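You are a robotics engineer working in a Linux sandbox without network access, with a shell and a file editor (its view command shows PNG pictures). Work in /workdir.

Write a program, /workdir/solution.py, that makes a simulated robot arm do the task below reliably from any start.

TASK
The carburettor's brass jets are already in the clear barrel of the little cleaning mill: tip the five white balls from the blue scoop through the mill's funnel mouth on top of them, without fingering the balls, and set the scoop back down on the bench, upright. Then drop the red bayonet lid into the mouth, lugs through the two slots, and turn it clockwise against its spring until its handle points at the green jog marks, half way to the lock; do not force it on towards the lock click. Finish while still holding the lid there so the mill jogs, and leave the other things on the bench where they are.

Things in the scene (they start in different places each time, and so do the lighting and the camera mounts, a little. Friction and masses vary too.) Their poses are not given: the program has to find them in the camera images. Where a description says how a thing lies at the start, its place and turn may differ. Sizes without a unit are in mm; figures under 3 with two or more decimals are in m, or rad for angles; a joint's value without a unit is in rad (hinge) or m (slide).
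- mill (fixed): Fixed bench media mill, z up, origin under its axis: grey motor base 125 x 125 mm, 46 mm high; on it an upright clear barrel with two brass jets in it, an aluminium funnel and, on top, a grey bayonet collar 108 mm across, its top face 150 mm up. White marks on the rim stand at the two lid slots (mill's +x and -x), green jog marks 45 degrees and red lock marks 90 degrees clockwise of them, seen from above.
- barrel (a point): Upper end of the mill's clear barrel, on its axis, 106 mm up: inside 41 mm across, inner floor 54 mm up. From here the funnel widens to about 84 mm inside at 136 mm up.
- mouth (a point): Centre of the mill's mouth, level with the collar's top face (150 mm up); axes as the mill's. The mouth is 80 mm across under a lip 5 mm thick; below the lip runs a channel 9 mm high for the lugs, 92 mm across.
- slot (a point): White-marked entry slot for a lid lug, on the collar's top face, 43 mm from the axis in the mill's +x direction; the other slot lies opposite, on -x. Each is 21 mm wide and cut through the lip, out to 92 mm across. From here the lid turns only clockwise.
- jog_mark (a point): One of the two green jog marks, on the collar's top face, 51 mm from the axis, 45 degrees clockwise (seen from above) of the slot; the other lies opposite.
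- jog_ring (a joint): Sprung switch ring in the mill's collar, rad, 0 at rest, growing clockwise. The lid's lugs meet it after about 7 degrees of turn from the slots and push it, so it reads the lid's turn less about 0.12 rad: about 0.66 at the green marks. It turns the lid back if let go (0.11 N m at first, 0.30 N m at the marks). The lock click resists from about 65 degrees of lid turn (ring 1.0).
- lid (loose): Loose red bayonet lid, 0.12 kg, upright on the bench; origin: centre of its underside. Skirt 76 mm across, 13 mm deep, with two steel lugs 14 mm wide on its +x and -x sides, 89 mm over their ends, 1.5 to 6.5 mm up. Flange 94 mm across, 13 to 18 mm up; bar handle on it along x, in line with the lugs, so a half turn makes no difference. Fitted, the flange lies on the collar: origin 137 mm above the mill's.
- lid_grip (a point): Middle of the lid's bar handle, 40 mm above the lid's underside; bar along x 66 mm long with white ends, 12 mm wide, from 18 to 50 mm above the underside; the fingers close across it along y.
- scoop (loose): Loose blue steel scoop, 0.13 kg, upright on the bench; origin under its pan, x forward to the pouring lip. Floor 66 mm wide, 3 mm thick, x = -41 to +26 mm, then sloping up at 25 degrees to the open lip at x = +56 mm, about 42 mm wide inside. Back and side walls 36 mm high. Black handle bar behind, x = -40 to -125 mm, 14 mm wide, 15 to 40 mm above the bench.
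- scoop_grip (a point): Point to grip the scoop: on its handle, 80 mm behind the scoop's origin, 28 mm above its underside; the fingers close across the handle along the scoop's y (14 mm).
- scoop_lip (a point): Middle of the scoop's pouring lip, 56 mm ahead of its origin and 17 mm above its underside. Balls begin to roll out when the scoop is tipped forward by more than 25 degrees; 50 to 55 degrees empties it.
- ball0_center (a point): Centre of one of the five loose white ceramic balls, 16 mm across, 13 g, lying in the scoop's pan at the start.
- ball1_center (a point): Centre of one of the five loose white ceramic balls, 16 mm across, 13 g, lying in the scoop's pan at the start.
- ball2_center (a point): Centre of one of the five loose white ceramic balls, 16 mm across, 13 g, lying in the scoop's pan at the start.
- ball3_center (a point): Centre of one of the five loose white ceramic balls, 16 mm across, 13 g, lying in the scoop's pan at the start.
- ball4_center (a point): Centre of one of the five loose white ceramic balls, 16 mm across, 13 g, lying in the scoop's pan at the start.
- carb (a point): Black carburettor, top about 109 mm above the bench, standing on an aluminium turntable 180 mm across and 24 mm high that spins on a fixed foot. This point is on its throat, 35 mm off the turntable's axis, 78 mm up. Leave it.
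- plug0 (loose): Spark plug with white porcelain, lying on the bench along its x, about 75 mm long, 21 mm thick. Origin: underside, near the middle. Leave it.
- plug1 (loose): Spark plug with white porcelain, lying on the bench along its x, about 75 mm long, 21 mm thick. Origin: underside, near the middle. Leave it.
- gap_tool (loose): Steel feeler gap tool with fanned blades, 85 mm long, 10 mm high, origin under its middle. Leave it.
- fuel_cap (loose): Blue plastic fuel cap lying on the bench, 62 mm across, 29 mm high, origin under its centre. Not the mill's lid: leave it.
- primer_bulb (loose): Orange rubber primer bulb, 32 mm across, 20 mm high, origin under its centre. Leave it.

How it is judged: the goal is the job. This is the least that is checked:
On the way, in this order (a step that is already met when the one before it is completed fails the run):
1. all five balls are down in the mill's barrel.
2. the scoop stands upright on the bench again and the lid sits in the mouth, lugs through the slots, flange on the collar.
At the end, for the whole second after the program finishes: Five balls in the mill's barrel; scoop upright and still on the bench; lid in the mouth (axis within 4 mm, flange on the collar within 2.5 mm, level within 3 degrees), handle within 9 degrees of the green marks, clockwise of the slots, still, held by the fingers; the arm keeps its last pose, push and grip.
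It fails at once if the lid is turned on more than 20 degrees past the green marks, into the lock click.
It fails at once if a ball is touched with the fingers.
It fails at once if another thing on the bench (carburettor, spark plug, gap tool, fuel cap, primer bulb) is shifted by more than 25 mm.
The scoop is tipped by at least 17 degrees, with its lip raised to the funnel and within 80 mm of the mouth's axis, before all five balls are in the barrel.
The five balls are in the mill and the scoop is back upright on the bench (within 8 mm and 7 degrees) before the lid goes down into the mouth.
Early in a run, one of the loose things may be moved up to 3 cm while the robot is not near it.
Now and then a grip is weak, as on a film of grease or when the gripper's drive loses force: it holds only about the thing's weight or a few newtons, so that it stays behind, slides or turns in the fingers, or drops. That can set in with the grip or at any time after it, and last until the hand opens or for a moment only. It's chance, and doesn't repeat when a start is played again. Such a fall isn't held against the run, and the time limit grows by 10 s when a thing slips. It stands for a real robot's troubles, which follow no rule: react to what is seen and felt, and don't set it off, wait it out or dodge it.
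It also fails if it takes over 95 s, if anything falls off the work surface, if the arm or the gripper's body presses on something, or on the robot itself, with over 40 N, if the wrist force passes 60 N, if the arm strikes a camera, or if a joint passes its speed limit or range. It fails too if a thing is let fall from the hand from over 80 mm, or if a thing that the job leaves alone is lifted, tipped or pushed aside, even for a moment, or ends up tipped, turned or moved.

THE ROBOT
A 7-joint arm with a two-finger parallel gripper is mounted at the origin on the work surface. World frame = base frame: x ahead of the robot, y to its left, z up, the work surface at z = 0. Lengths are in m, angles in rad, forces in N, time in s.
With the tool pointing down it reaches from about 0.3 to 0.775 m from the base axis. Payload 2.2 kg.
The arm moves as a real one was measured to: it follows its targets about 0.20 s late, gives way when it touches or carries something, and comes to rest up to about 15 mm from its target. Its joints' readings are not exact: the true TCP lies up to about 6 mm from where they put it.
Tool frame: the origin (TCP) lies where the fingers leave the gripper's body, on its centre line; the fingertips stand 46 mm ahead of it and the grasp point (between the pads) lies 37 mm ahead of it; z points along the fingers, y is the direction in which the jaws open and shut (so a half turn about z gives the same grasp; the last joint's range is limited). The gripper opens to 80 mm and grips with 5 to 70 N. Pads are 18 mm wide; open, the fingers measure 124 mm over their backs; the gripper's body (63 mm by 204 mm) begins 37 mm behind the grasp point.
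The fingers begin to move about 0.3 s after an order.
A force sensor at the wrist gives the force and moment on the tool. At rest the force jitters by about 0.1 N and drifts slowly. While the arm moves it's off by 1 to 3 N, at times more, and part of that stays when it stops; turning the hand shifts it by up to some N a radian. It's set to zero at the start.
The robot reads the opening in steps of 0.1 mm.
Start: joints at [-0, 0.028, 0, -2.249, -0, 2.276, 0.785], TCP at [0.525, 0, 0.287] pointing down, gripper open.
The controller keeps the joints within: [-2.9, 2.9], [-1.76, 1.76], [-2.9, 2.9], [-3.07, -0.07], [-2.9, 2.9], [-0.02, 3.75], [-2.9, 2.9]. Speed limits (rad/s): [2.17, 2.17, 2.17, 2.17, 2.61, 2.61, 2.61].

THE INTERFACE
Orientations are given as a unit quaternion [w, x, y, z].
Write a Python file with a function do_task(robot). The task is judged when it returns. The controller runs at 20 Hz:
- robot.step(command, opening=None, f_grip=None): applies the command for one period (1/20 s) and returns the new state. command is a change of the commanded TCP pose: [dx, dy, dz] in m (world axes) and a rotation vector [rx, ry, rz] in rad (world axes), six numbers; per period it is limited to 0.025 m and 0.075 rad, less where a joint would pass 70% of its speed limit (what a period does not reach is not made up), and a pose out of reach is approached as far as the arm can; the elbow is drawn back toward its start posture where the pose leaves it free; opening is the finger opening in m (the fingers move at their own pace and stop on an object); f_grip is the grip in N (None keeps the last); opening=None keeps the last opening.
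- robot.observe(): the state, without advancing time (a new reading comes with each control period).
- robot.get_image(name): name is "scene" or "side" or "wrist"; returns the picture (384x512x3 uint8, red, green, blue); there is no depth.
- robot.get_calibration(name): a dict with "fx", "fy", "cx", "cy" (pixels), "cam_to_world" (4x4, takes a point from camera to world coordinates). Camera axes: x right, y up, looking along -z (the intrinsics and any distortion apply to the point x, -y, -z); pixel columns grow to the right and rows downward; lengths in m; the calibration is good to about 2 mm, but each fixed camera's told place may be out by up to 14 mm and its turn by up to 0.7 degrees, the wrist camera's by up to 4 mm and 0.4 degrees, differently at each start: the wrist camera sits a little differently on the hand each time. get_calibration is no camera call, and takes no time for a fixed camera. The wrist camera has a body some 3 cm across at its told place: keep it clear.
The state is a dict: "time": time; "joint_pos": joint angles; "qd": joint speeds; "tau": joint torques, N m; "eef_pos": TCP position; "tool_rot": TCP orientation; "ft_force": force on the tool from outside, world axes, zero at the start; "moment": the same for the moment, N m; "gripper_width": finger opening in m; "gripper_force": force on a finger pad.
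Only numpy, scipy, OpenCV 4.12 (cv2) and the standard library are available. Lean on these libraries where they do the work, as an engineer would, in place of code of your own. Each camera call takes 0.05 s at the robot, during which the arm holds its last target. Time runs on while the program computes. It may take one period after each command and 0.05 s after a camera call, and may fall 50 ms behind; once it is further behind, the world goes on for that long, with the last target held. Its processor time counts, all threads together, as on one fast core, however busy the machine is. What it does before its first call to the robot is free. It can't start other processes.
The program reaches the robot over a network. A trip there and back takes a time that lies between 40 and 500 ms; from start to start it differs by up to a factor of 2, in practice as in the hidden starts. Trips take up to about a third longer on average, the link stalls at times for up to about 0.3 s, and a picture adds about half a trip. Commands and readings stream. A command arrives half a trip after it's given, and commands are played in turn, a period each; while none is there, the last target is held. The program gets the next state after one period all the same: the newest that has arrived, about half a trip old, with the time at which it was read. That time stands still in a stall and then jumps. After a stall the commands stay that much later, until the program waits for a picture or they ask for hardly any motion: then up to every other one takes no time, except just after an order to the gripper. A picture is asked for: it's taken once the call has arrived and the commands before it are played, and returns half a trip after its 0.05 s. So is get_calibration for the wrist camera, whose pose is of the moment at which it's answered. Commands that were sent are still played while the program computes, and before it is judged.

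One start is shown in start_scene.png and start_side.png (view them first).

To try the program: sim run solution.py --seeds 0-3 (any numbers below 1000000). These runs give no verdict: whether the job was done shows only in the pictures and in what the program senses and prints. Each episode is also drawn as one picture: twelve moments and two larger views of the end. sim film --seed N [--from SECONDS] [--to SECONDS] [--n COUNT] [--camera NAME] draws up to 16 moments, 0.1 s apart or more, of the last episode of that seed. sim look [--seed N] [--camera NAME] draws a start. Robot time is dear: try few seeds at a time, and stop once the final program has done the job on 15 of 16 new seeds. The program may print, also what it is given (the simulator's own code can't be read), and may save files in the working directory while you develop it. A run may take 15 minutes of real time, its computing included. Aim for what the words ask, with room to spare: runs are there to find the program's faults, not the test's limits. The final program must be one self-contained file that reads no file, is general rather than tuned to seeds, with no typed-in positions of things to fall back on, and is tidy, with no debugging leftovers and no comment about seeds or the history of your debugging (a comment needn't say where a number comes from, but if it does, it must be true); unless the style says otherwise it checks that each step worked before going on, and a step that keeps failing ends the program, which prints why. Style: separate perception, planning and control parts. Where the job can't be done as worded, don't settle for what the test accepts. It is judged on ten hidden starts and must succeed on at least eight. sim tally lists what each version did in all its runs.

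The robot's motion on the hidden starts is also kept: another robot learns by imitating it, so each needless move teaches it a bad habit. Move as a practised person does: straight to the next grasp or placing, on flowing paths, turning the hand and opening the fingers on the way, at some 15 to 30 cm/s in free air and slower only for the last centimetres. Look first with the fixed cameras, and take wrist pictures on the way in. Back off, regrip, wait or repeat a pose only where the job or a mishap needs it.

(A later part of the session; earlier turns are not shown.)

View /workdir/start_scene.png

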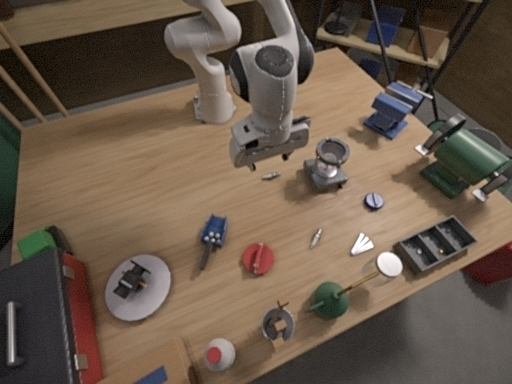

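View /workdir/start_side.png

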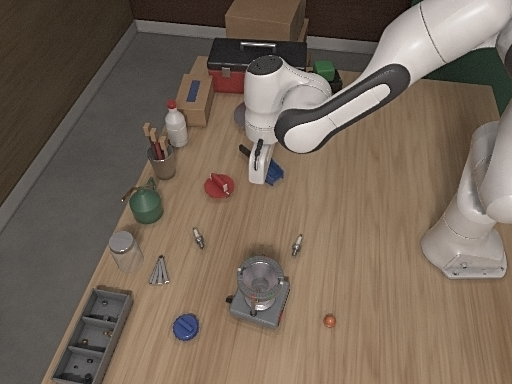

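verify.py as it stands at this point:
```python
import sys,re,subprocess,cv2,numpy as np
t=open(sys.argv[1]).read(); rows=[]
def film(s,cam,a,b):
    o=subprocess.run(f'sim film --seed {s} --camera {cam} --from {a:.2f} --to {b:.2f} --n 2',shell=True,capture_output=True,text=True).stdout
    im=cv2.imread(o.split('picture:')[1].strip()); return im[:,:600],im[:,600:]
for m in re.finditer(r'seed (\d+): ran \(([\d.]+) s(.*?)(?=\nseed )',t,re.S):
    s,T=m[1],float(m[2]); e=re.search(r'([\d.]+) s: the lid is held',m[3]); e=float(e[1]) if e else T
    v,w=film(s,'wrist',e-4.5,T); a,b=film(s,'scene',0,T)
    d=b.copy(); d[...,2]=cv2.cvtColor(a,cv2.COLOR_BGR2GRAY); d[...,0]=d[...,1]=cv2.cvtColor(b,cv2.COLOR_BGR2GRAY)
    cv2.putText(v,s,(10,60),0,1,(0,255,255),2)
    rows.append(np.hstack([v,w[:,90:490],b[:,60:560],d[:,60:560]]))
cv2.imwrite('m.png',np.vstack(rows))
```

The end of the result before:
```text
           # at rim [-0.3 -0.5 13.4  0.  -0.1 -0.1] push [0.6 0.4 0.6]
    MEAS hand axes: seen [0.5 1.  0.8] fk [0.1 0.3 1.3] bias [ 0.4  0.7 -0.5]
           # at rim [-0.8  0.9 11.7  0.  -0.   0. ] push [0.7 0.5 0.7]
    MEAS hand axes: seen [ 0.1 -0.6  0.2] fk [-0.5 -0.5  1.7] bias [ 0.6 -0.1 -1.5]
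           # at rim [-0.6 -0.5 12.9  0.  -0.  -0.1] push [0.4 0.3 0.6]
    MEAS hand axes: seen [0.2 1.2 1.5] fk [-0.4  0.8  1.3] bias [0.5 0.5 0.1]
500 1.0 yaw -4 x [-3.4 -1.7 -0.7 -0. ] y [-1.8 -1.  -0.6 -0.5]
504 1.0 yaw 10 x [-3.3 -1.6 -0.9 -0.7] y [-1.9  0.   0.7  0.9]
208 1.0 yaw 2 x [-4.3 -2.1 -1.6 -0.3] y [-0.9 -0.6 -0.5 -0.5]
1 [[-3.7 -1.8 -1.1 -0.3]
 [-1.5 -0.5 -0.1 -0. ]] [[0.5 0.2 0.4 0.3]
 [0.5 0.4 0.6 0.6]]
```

```bash
cd /workdir && cat part[0-4].py > solution.py; awk 'length>100' solution.py; md5sum solution.py; sim run solution.py --seeds 600-603 | tee h1.log; sim tally | tail -1; python3 verify.py h1.log
```

View /workdir/m.png

```text
baf998ab2b4e394ffe652543c165148c  solution.py
seed 600: ran (31.76 s, 0.53 s of it while the program computed)
  peaks (forces smoothed over 0.04 s; joint_speed as a share of its limit): {'wrist_N': 9.11, 'joint_speed': 0.45}
  printed:
     18.6 s: the scoop is empty and back on the bench
     30.4 s: the lid is held at the green marks
seed 601: ran (30.89 s, 0.39 s of it while the program computed)
  peaks (forces smoothed over 0.04 s; joint_speed as a share of its limit): {'wrist_N': 10.16, 'joint_speed': 0.44}
  printed:
     18.1 s: the scoop is empty and back on the bench
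     29.5 s: the lid is held at the green marks
seed 602: ran (30.01 s, 0.41 s of it while the program computed)
  peaks (forces smoothed over 0.04 s; joint_speed as a share of its limit): {'wrist_N': 10.98, 'joint_speed': 0.51}
  printed:
      9.3 s: the scoop has shifted in the fingers; pouring with it as it now lies
     16.9 s: the scoop is empty and back on the bench
     28.7 s: the lid is held at the green marks
seed 603: ran (36.38 s, 0.42 s of it while the program computed)
  peaks (forces smoothed over 0.04 s; joint_speed as a share of its limit): {'wrist_N': 11.2, 'joint_speed': 0.52}
  printed:
     16.0 s: the scoop is empty and back on the bench
     21.8 s: the grip is weak; gripping again
     28.6 s: the lid caught on the rim
     35.0 s: the lid is held at the green marks
seed 600 drawn, picture: /workdir/pics/film_127_600.png
seed 601 drawn, picture: /workdir/pics/film_127_601.png
seed 602 drawn, picture: /workdir/pics/film_127_602.png
seed 603 drawn, picture: /workdir/pics/film_127_603.png
4 run
version 27, solution.py as it stands: 4 runs, on seeds 600-603; peak wrist force 11 N, highest fall 43 mm, largest shift of a thing to be left alone 0 mm
```

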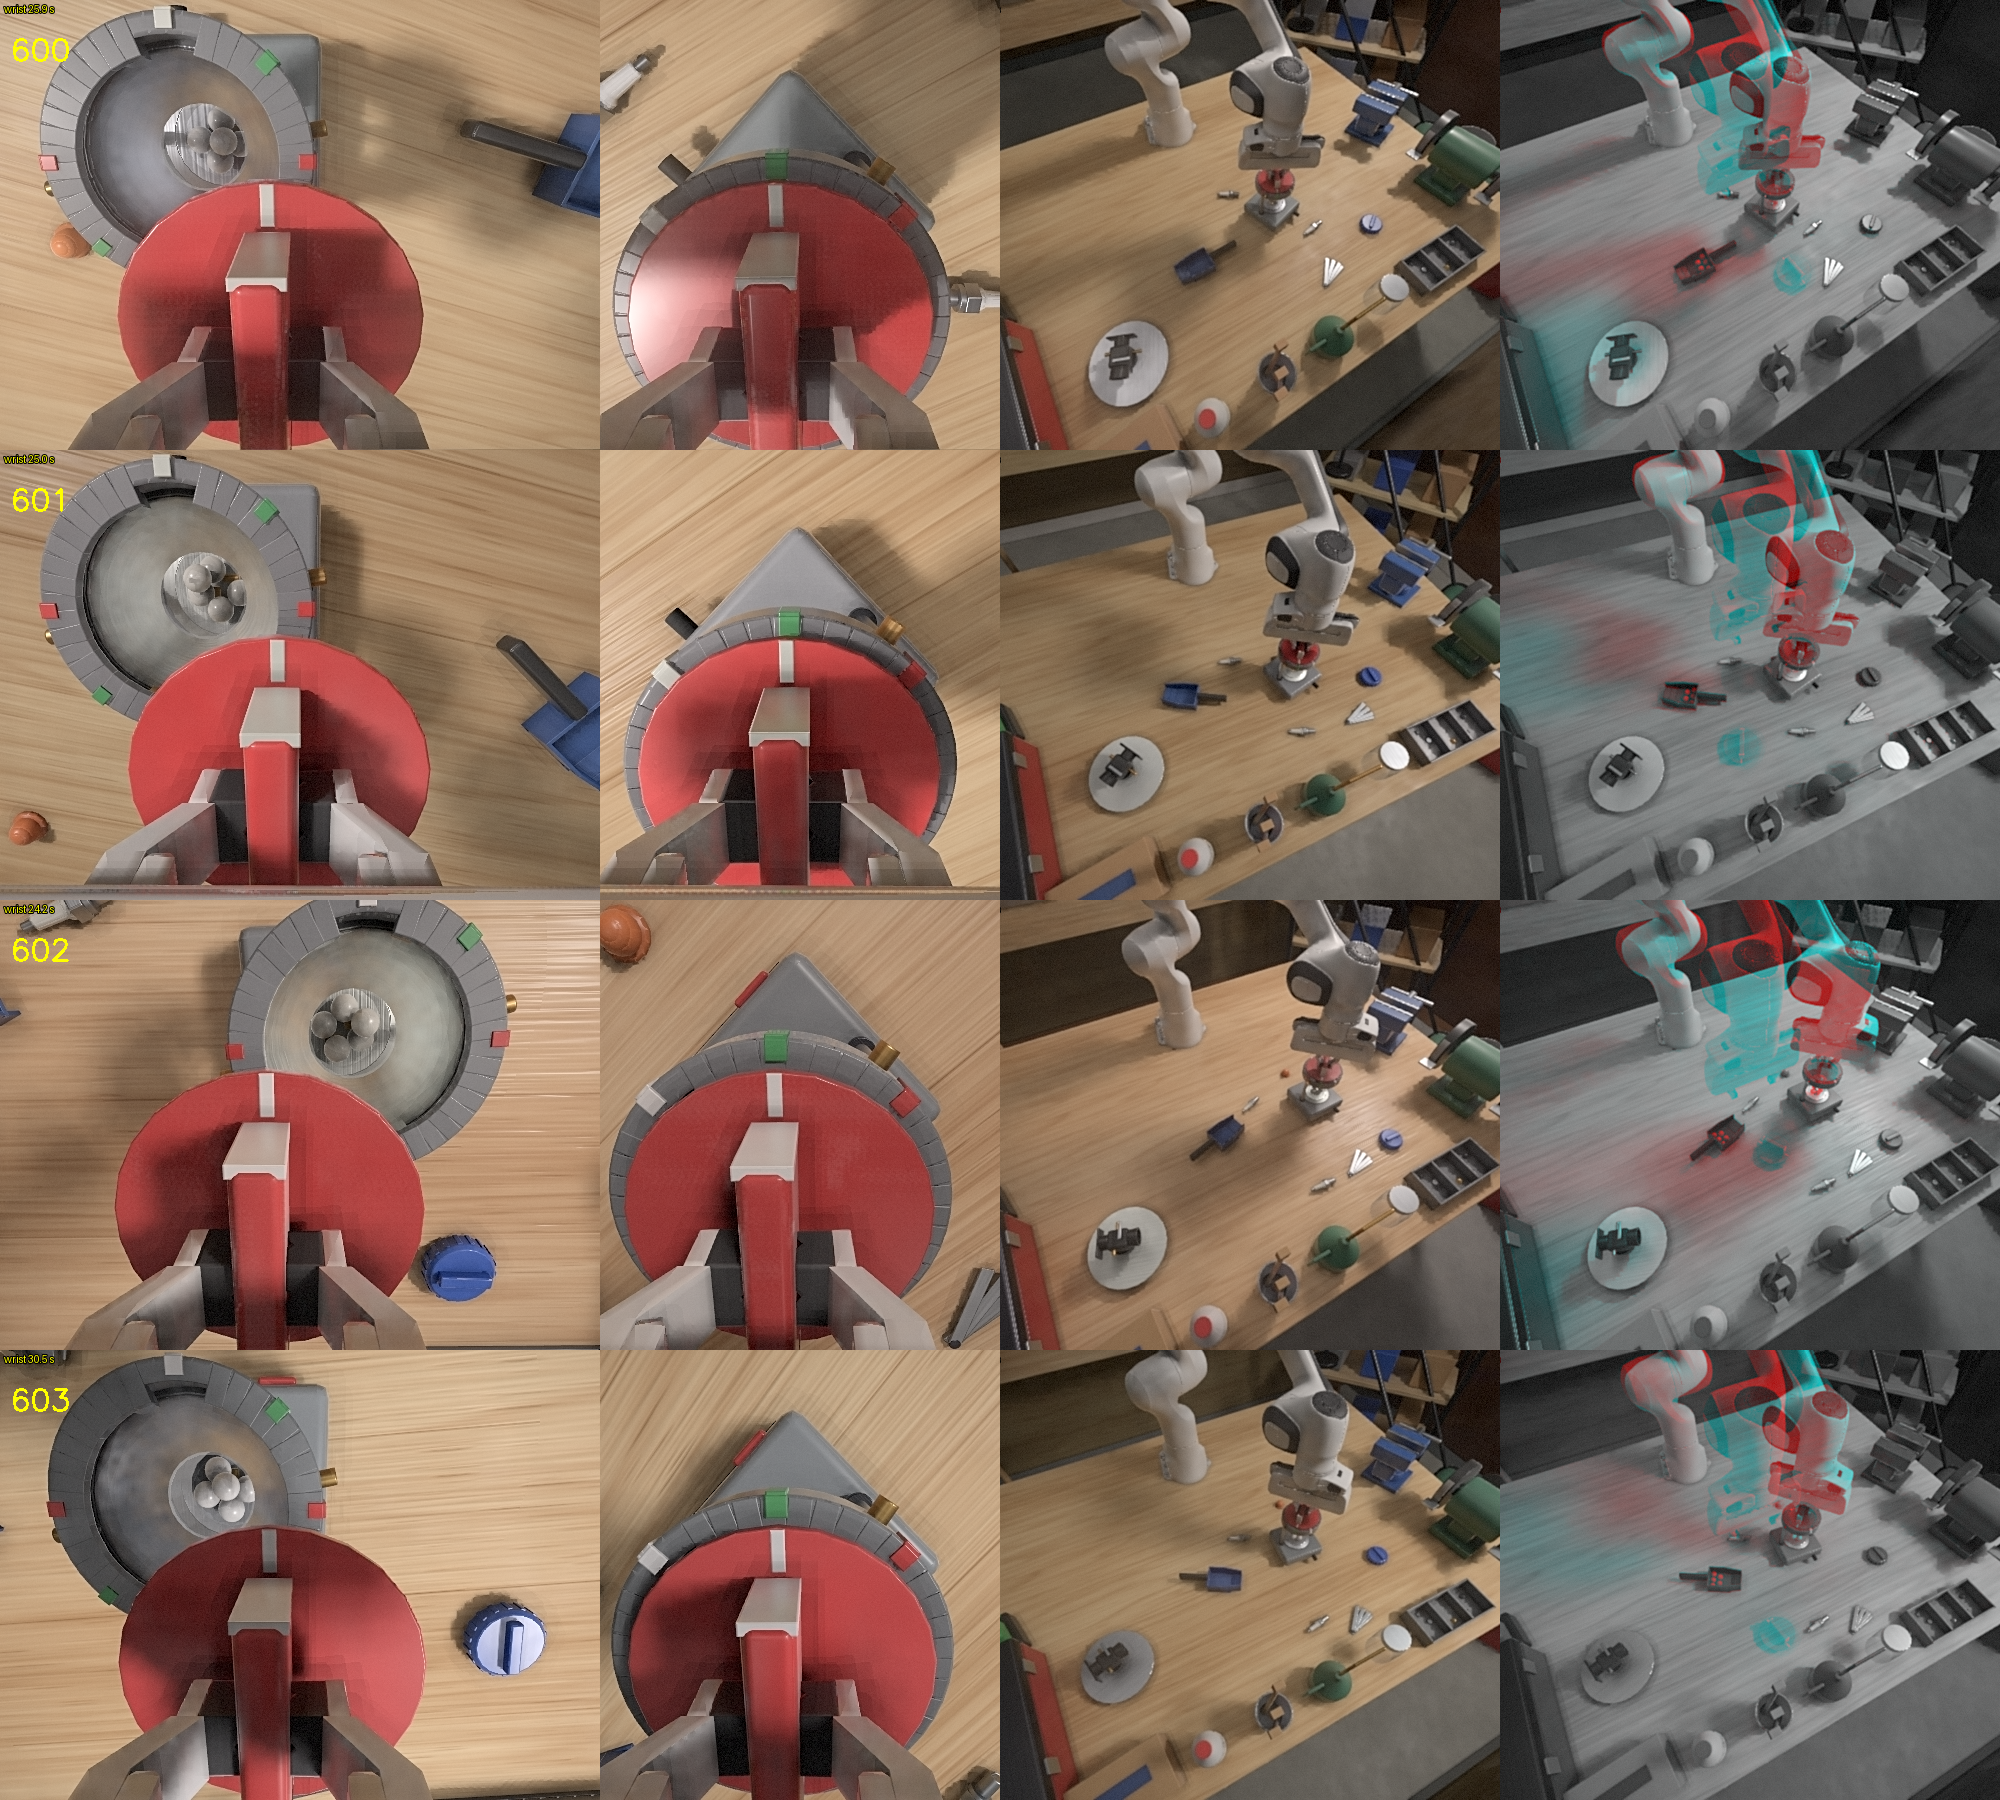

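```bash
cd /workdir && sim run solution.py --seeds 604-607 | tee h2.log; sim tally | tail -1; python3 verify.py h2.log; cp $(sim film --seed 602 --camera wrist --from 5.2 --to 9.4 --n 8 | cut -d' ' -f2) m1.png
```

View /workdir/m.png

View /workdir/m1.png

```text
seed 604: ran (29.44 s, 0.42 s of it while the program computed)
  peaks (forces smoothed over 0.04 s; joint_speed as a share of its limit): {'wrist_N': 7.86, 'joint_speed': 0.52}
  printed:
     16.2 s: the scoop is empty and back on the bench
     28.1 s: the lid is held at the green marks
seed 605: ran (32.72 s, 0.61 s of it while the program computed)
  peaks (forces smoothed over 0.04 s; joint_speed as a share of its limit): {'wrist_N': 15.54, 'joint_speed': 0.38}
  printed:
     18.3 s: the scoop is empty and back on the bench
     31.3 s: the lid is held at the green marks
seed 606: ran (30.85 s, 0.53 s of it while the program computed)
  peaks (forces smoothed over 0.04 s; joint_speed as a share of its limit): {'wrist_N': 7.75, 'joint_speed': 0.43}
  printed:
     18.1 s: the scoop is empty and back on the bench
     29.5 s: the lid is held at the green marks
seed 607: ran (29.79 s, 0.54 s of it while the program computed)
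  peaks (forces smoothed over 0.04 s; joint_speed as a share of its limit): {'wrist_N': 10.6, 'joint_speed': 0.43}
  printed:
     16.9 s: the scoop is empty and back on the bench
     28.4 s: the lid is held at the green marks
seed 604 drawn, picture: /workdir/pics/film_131_604.png
seed 605 drawn, picture: /workdir/pics/film_131_605.png
seed 606 drawn, picture: /workdir/pics/film_131_606.png
seed 607 drawn, picture: /workdir/pics/film_131_607.png
4 run
version 27, solution.py as it stands: 8 runs, on seeds 600-607; peak wrist force 16 N, highest fall 52 mm, largest shift of a thing to be left alone 0 mm
```

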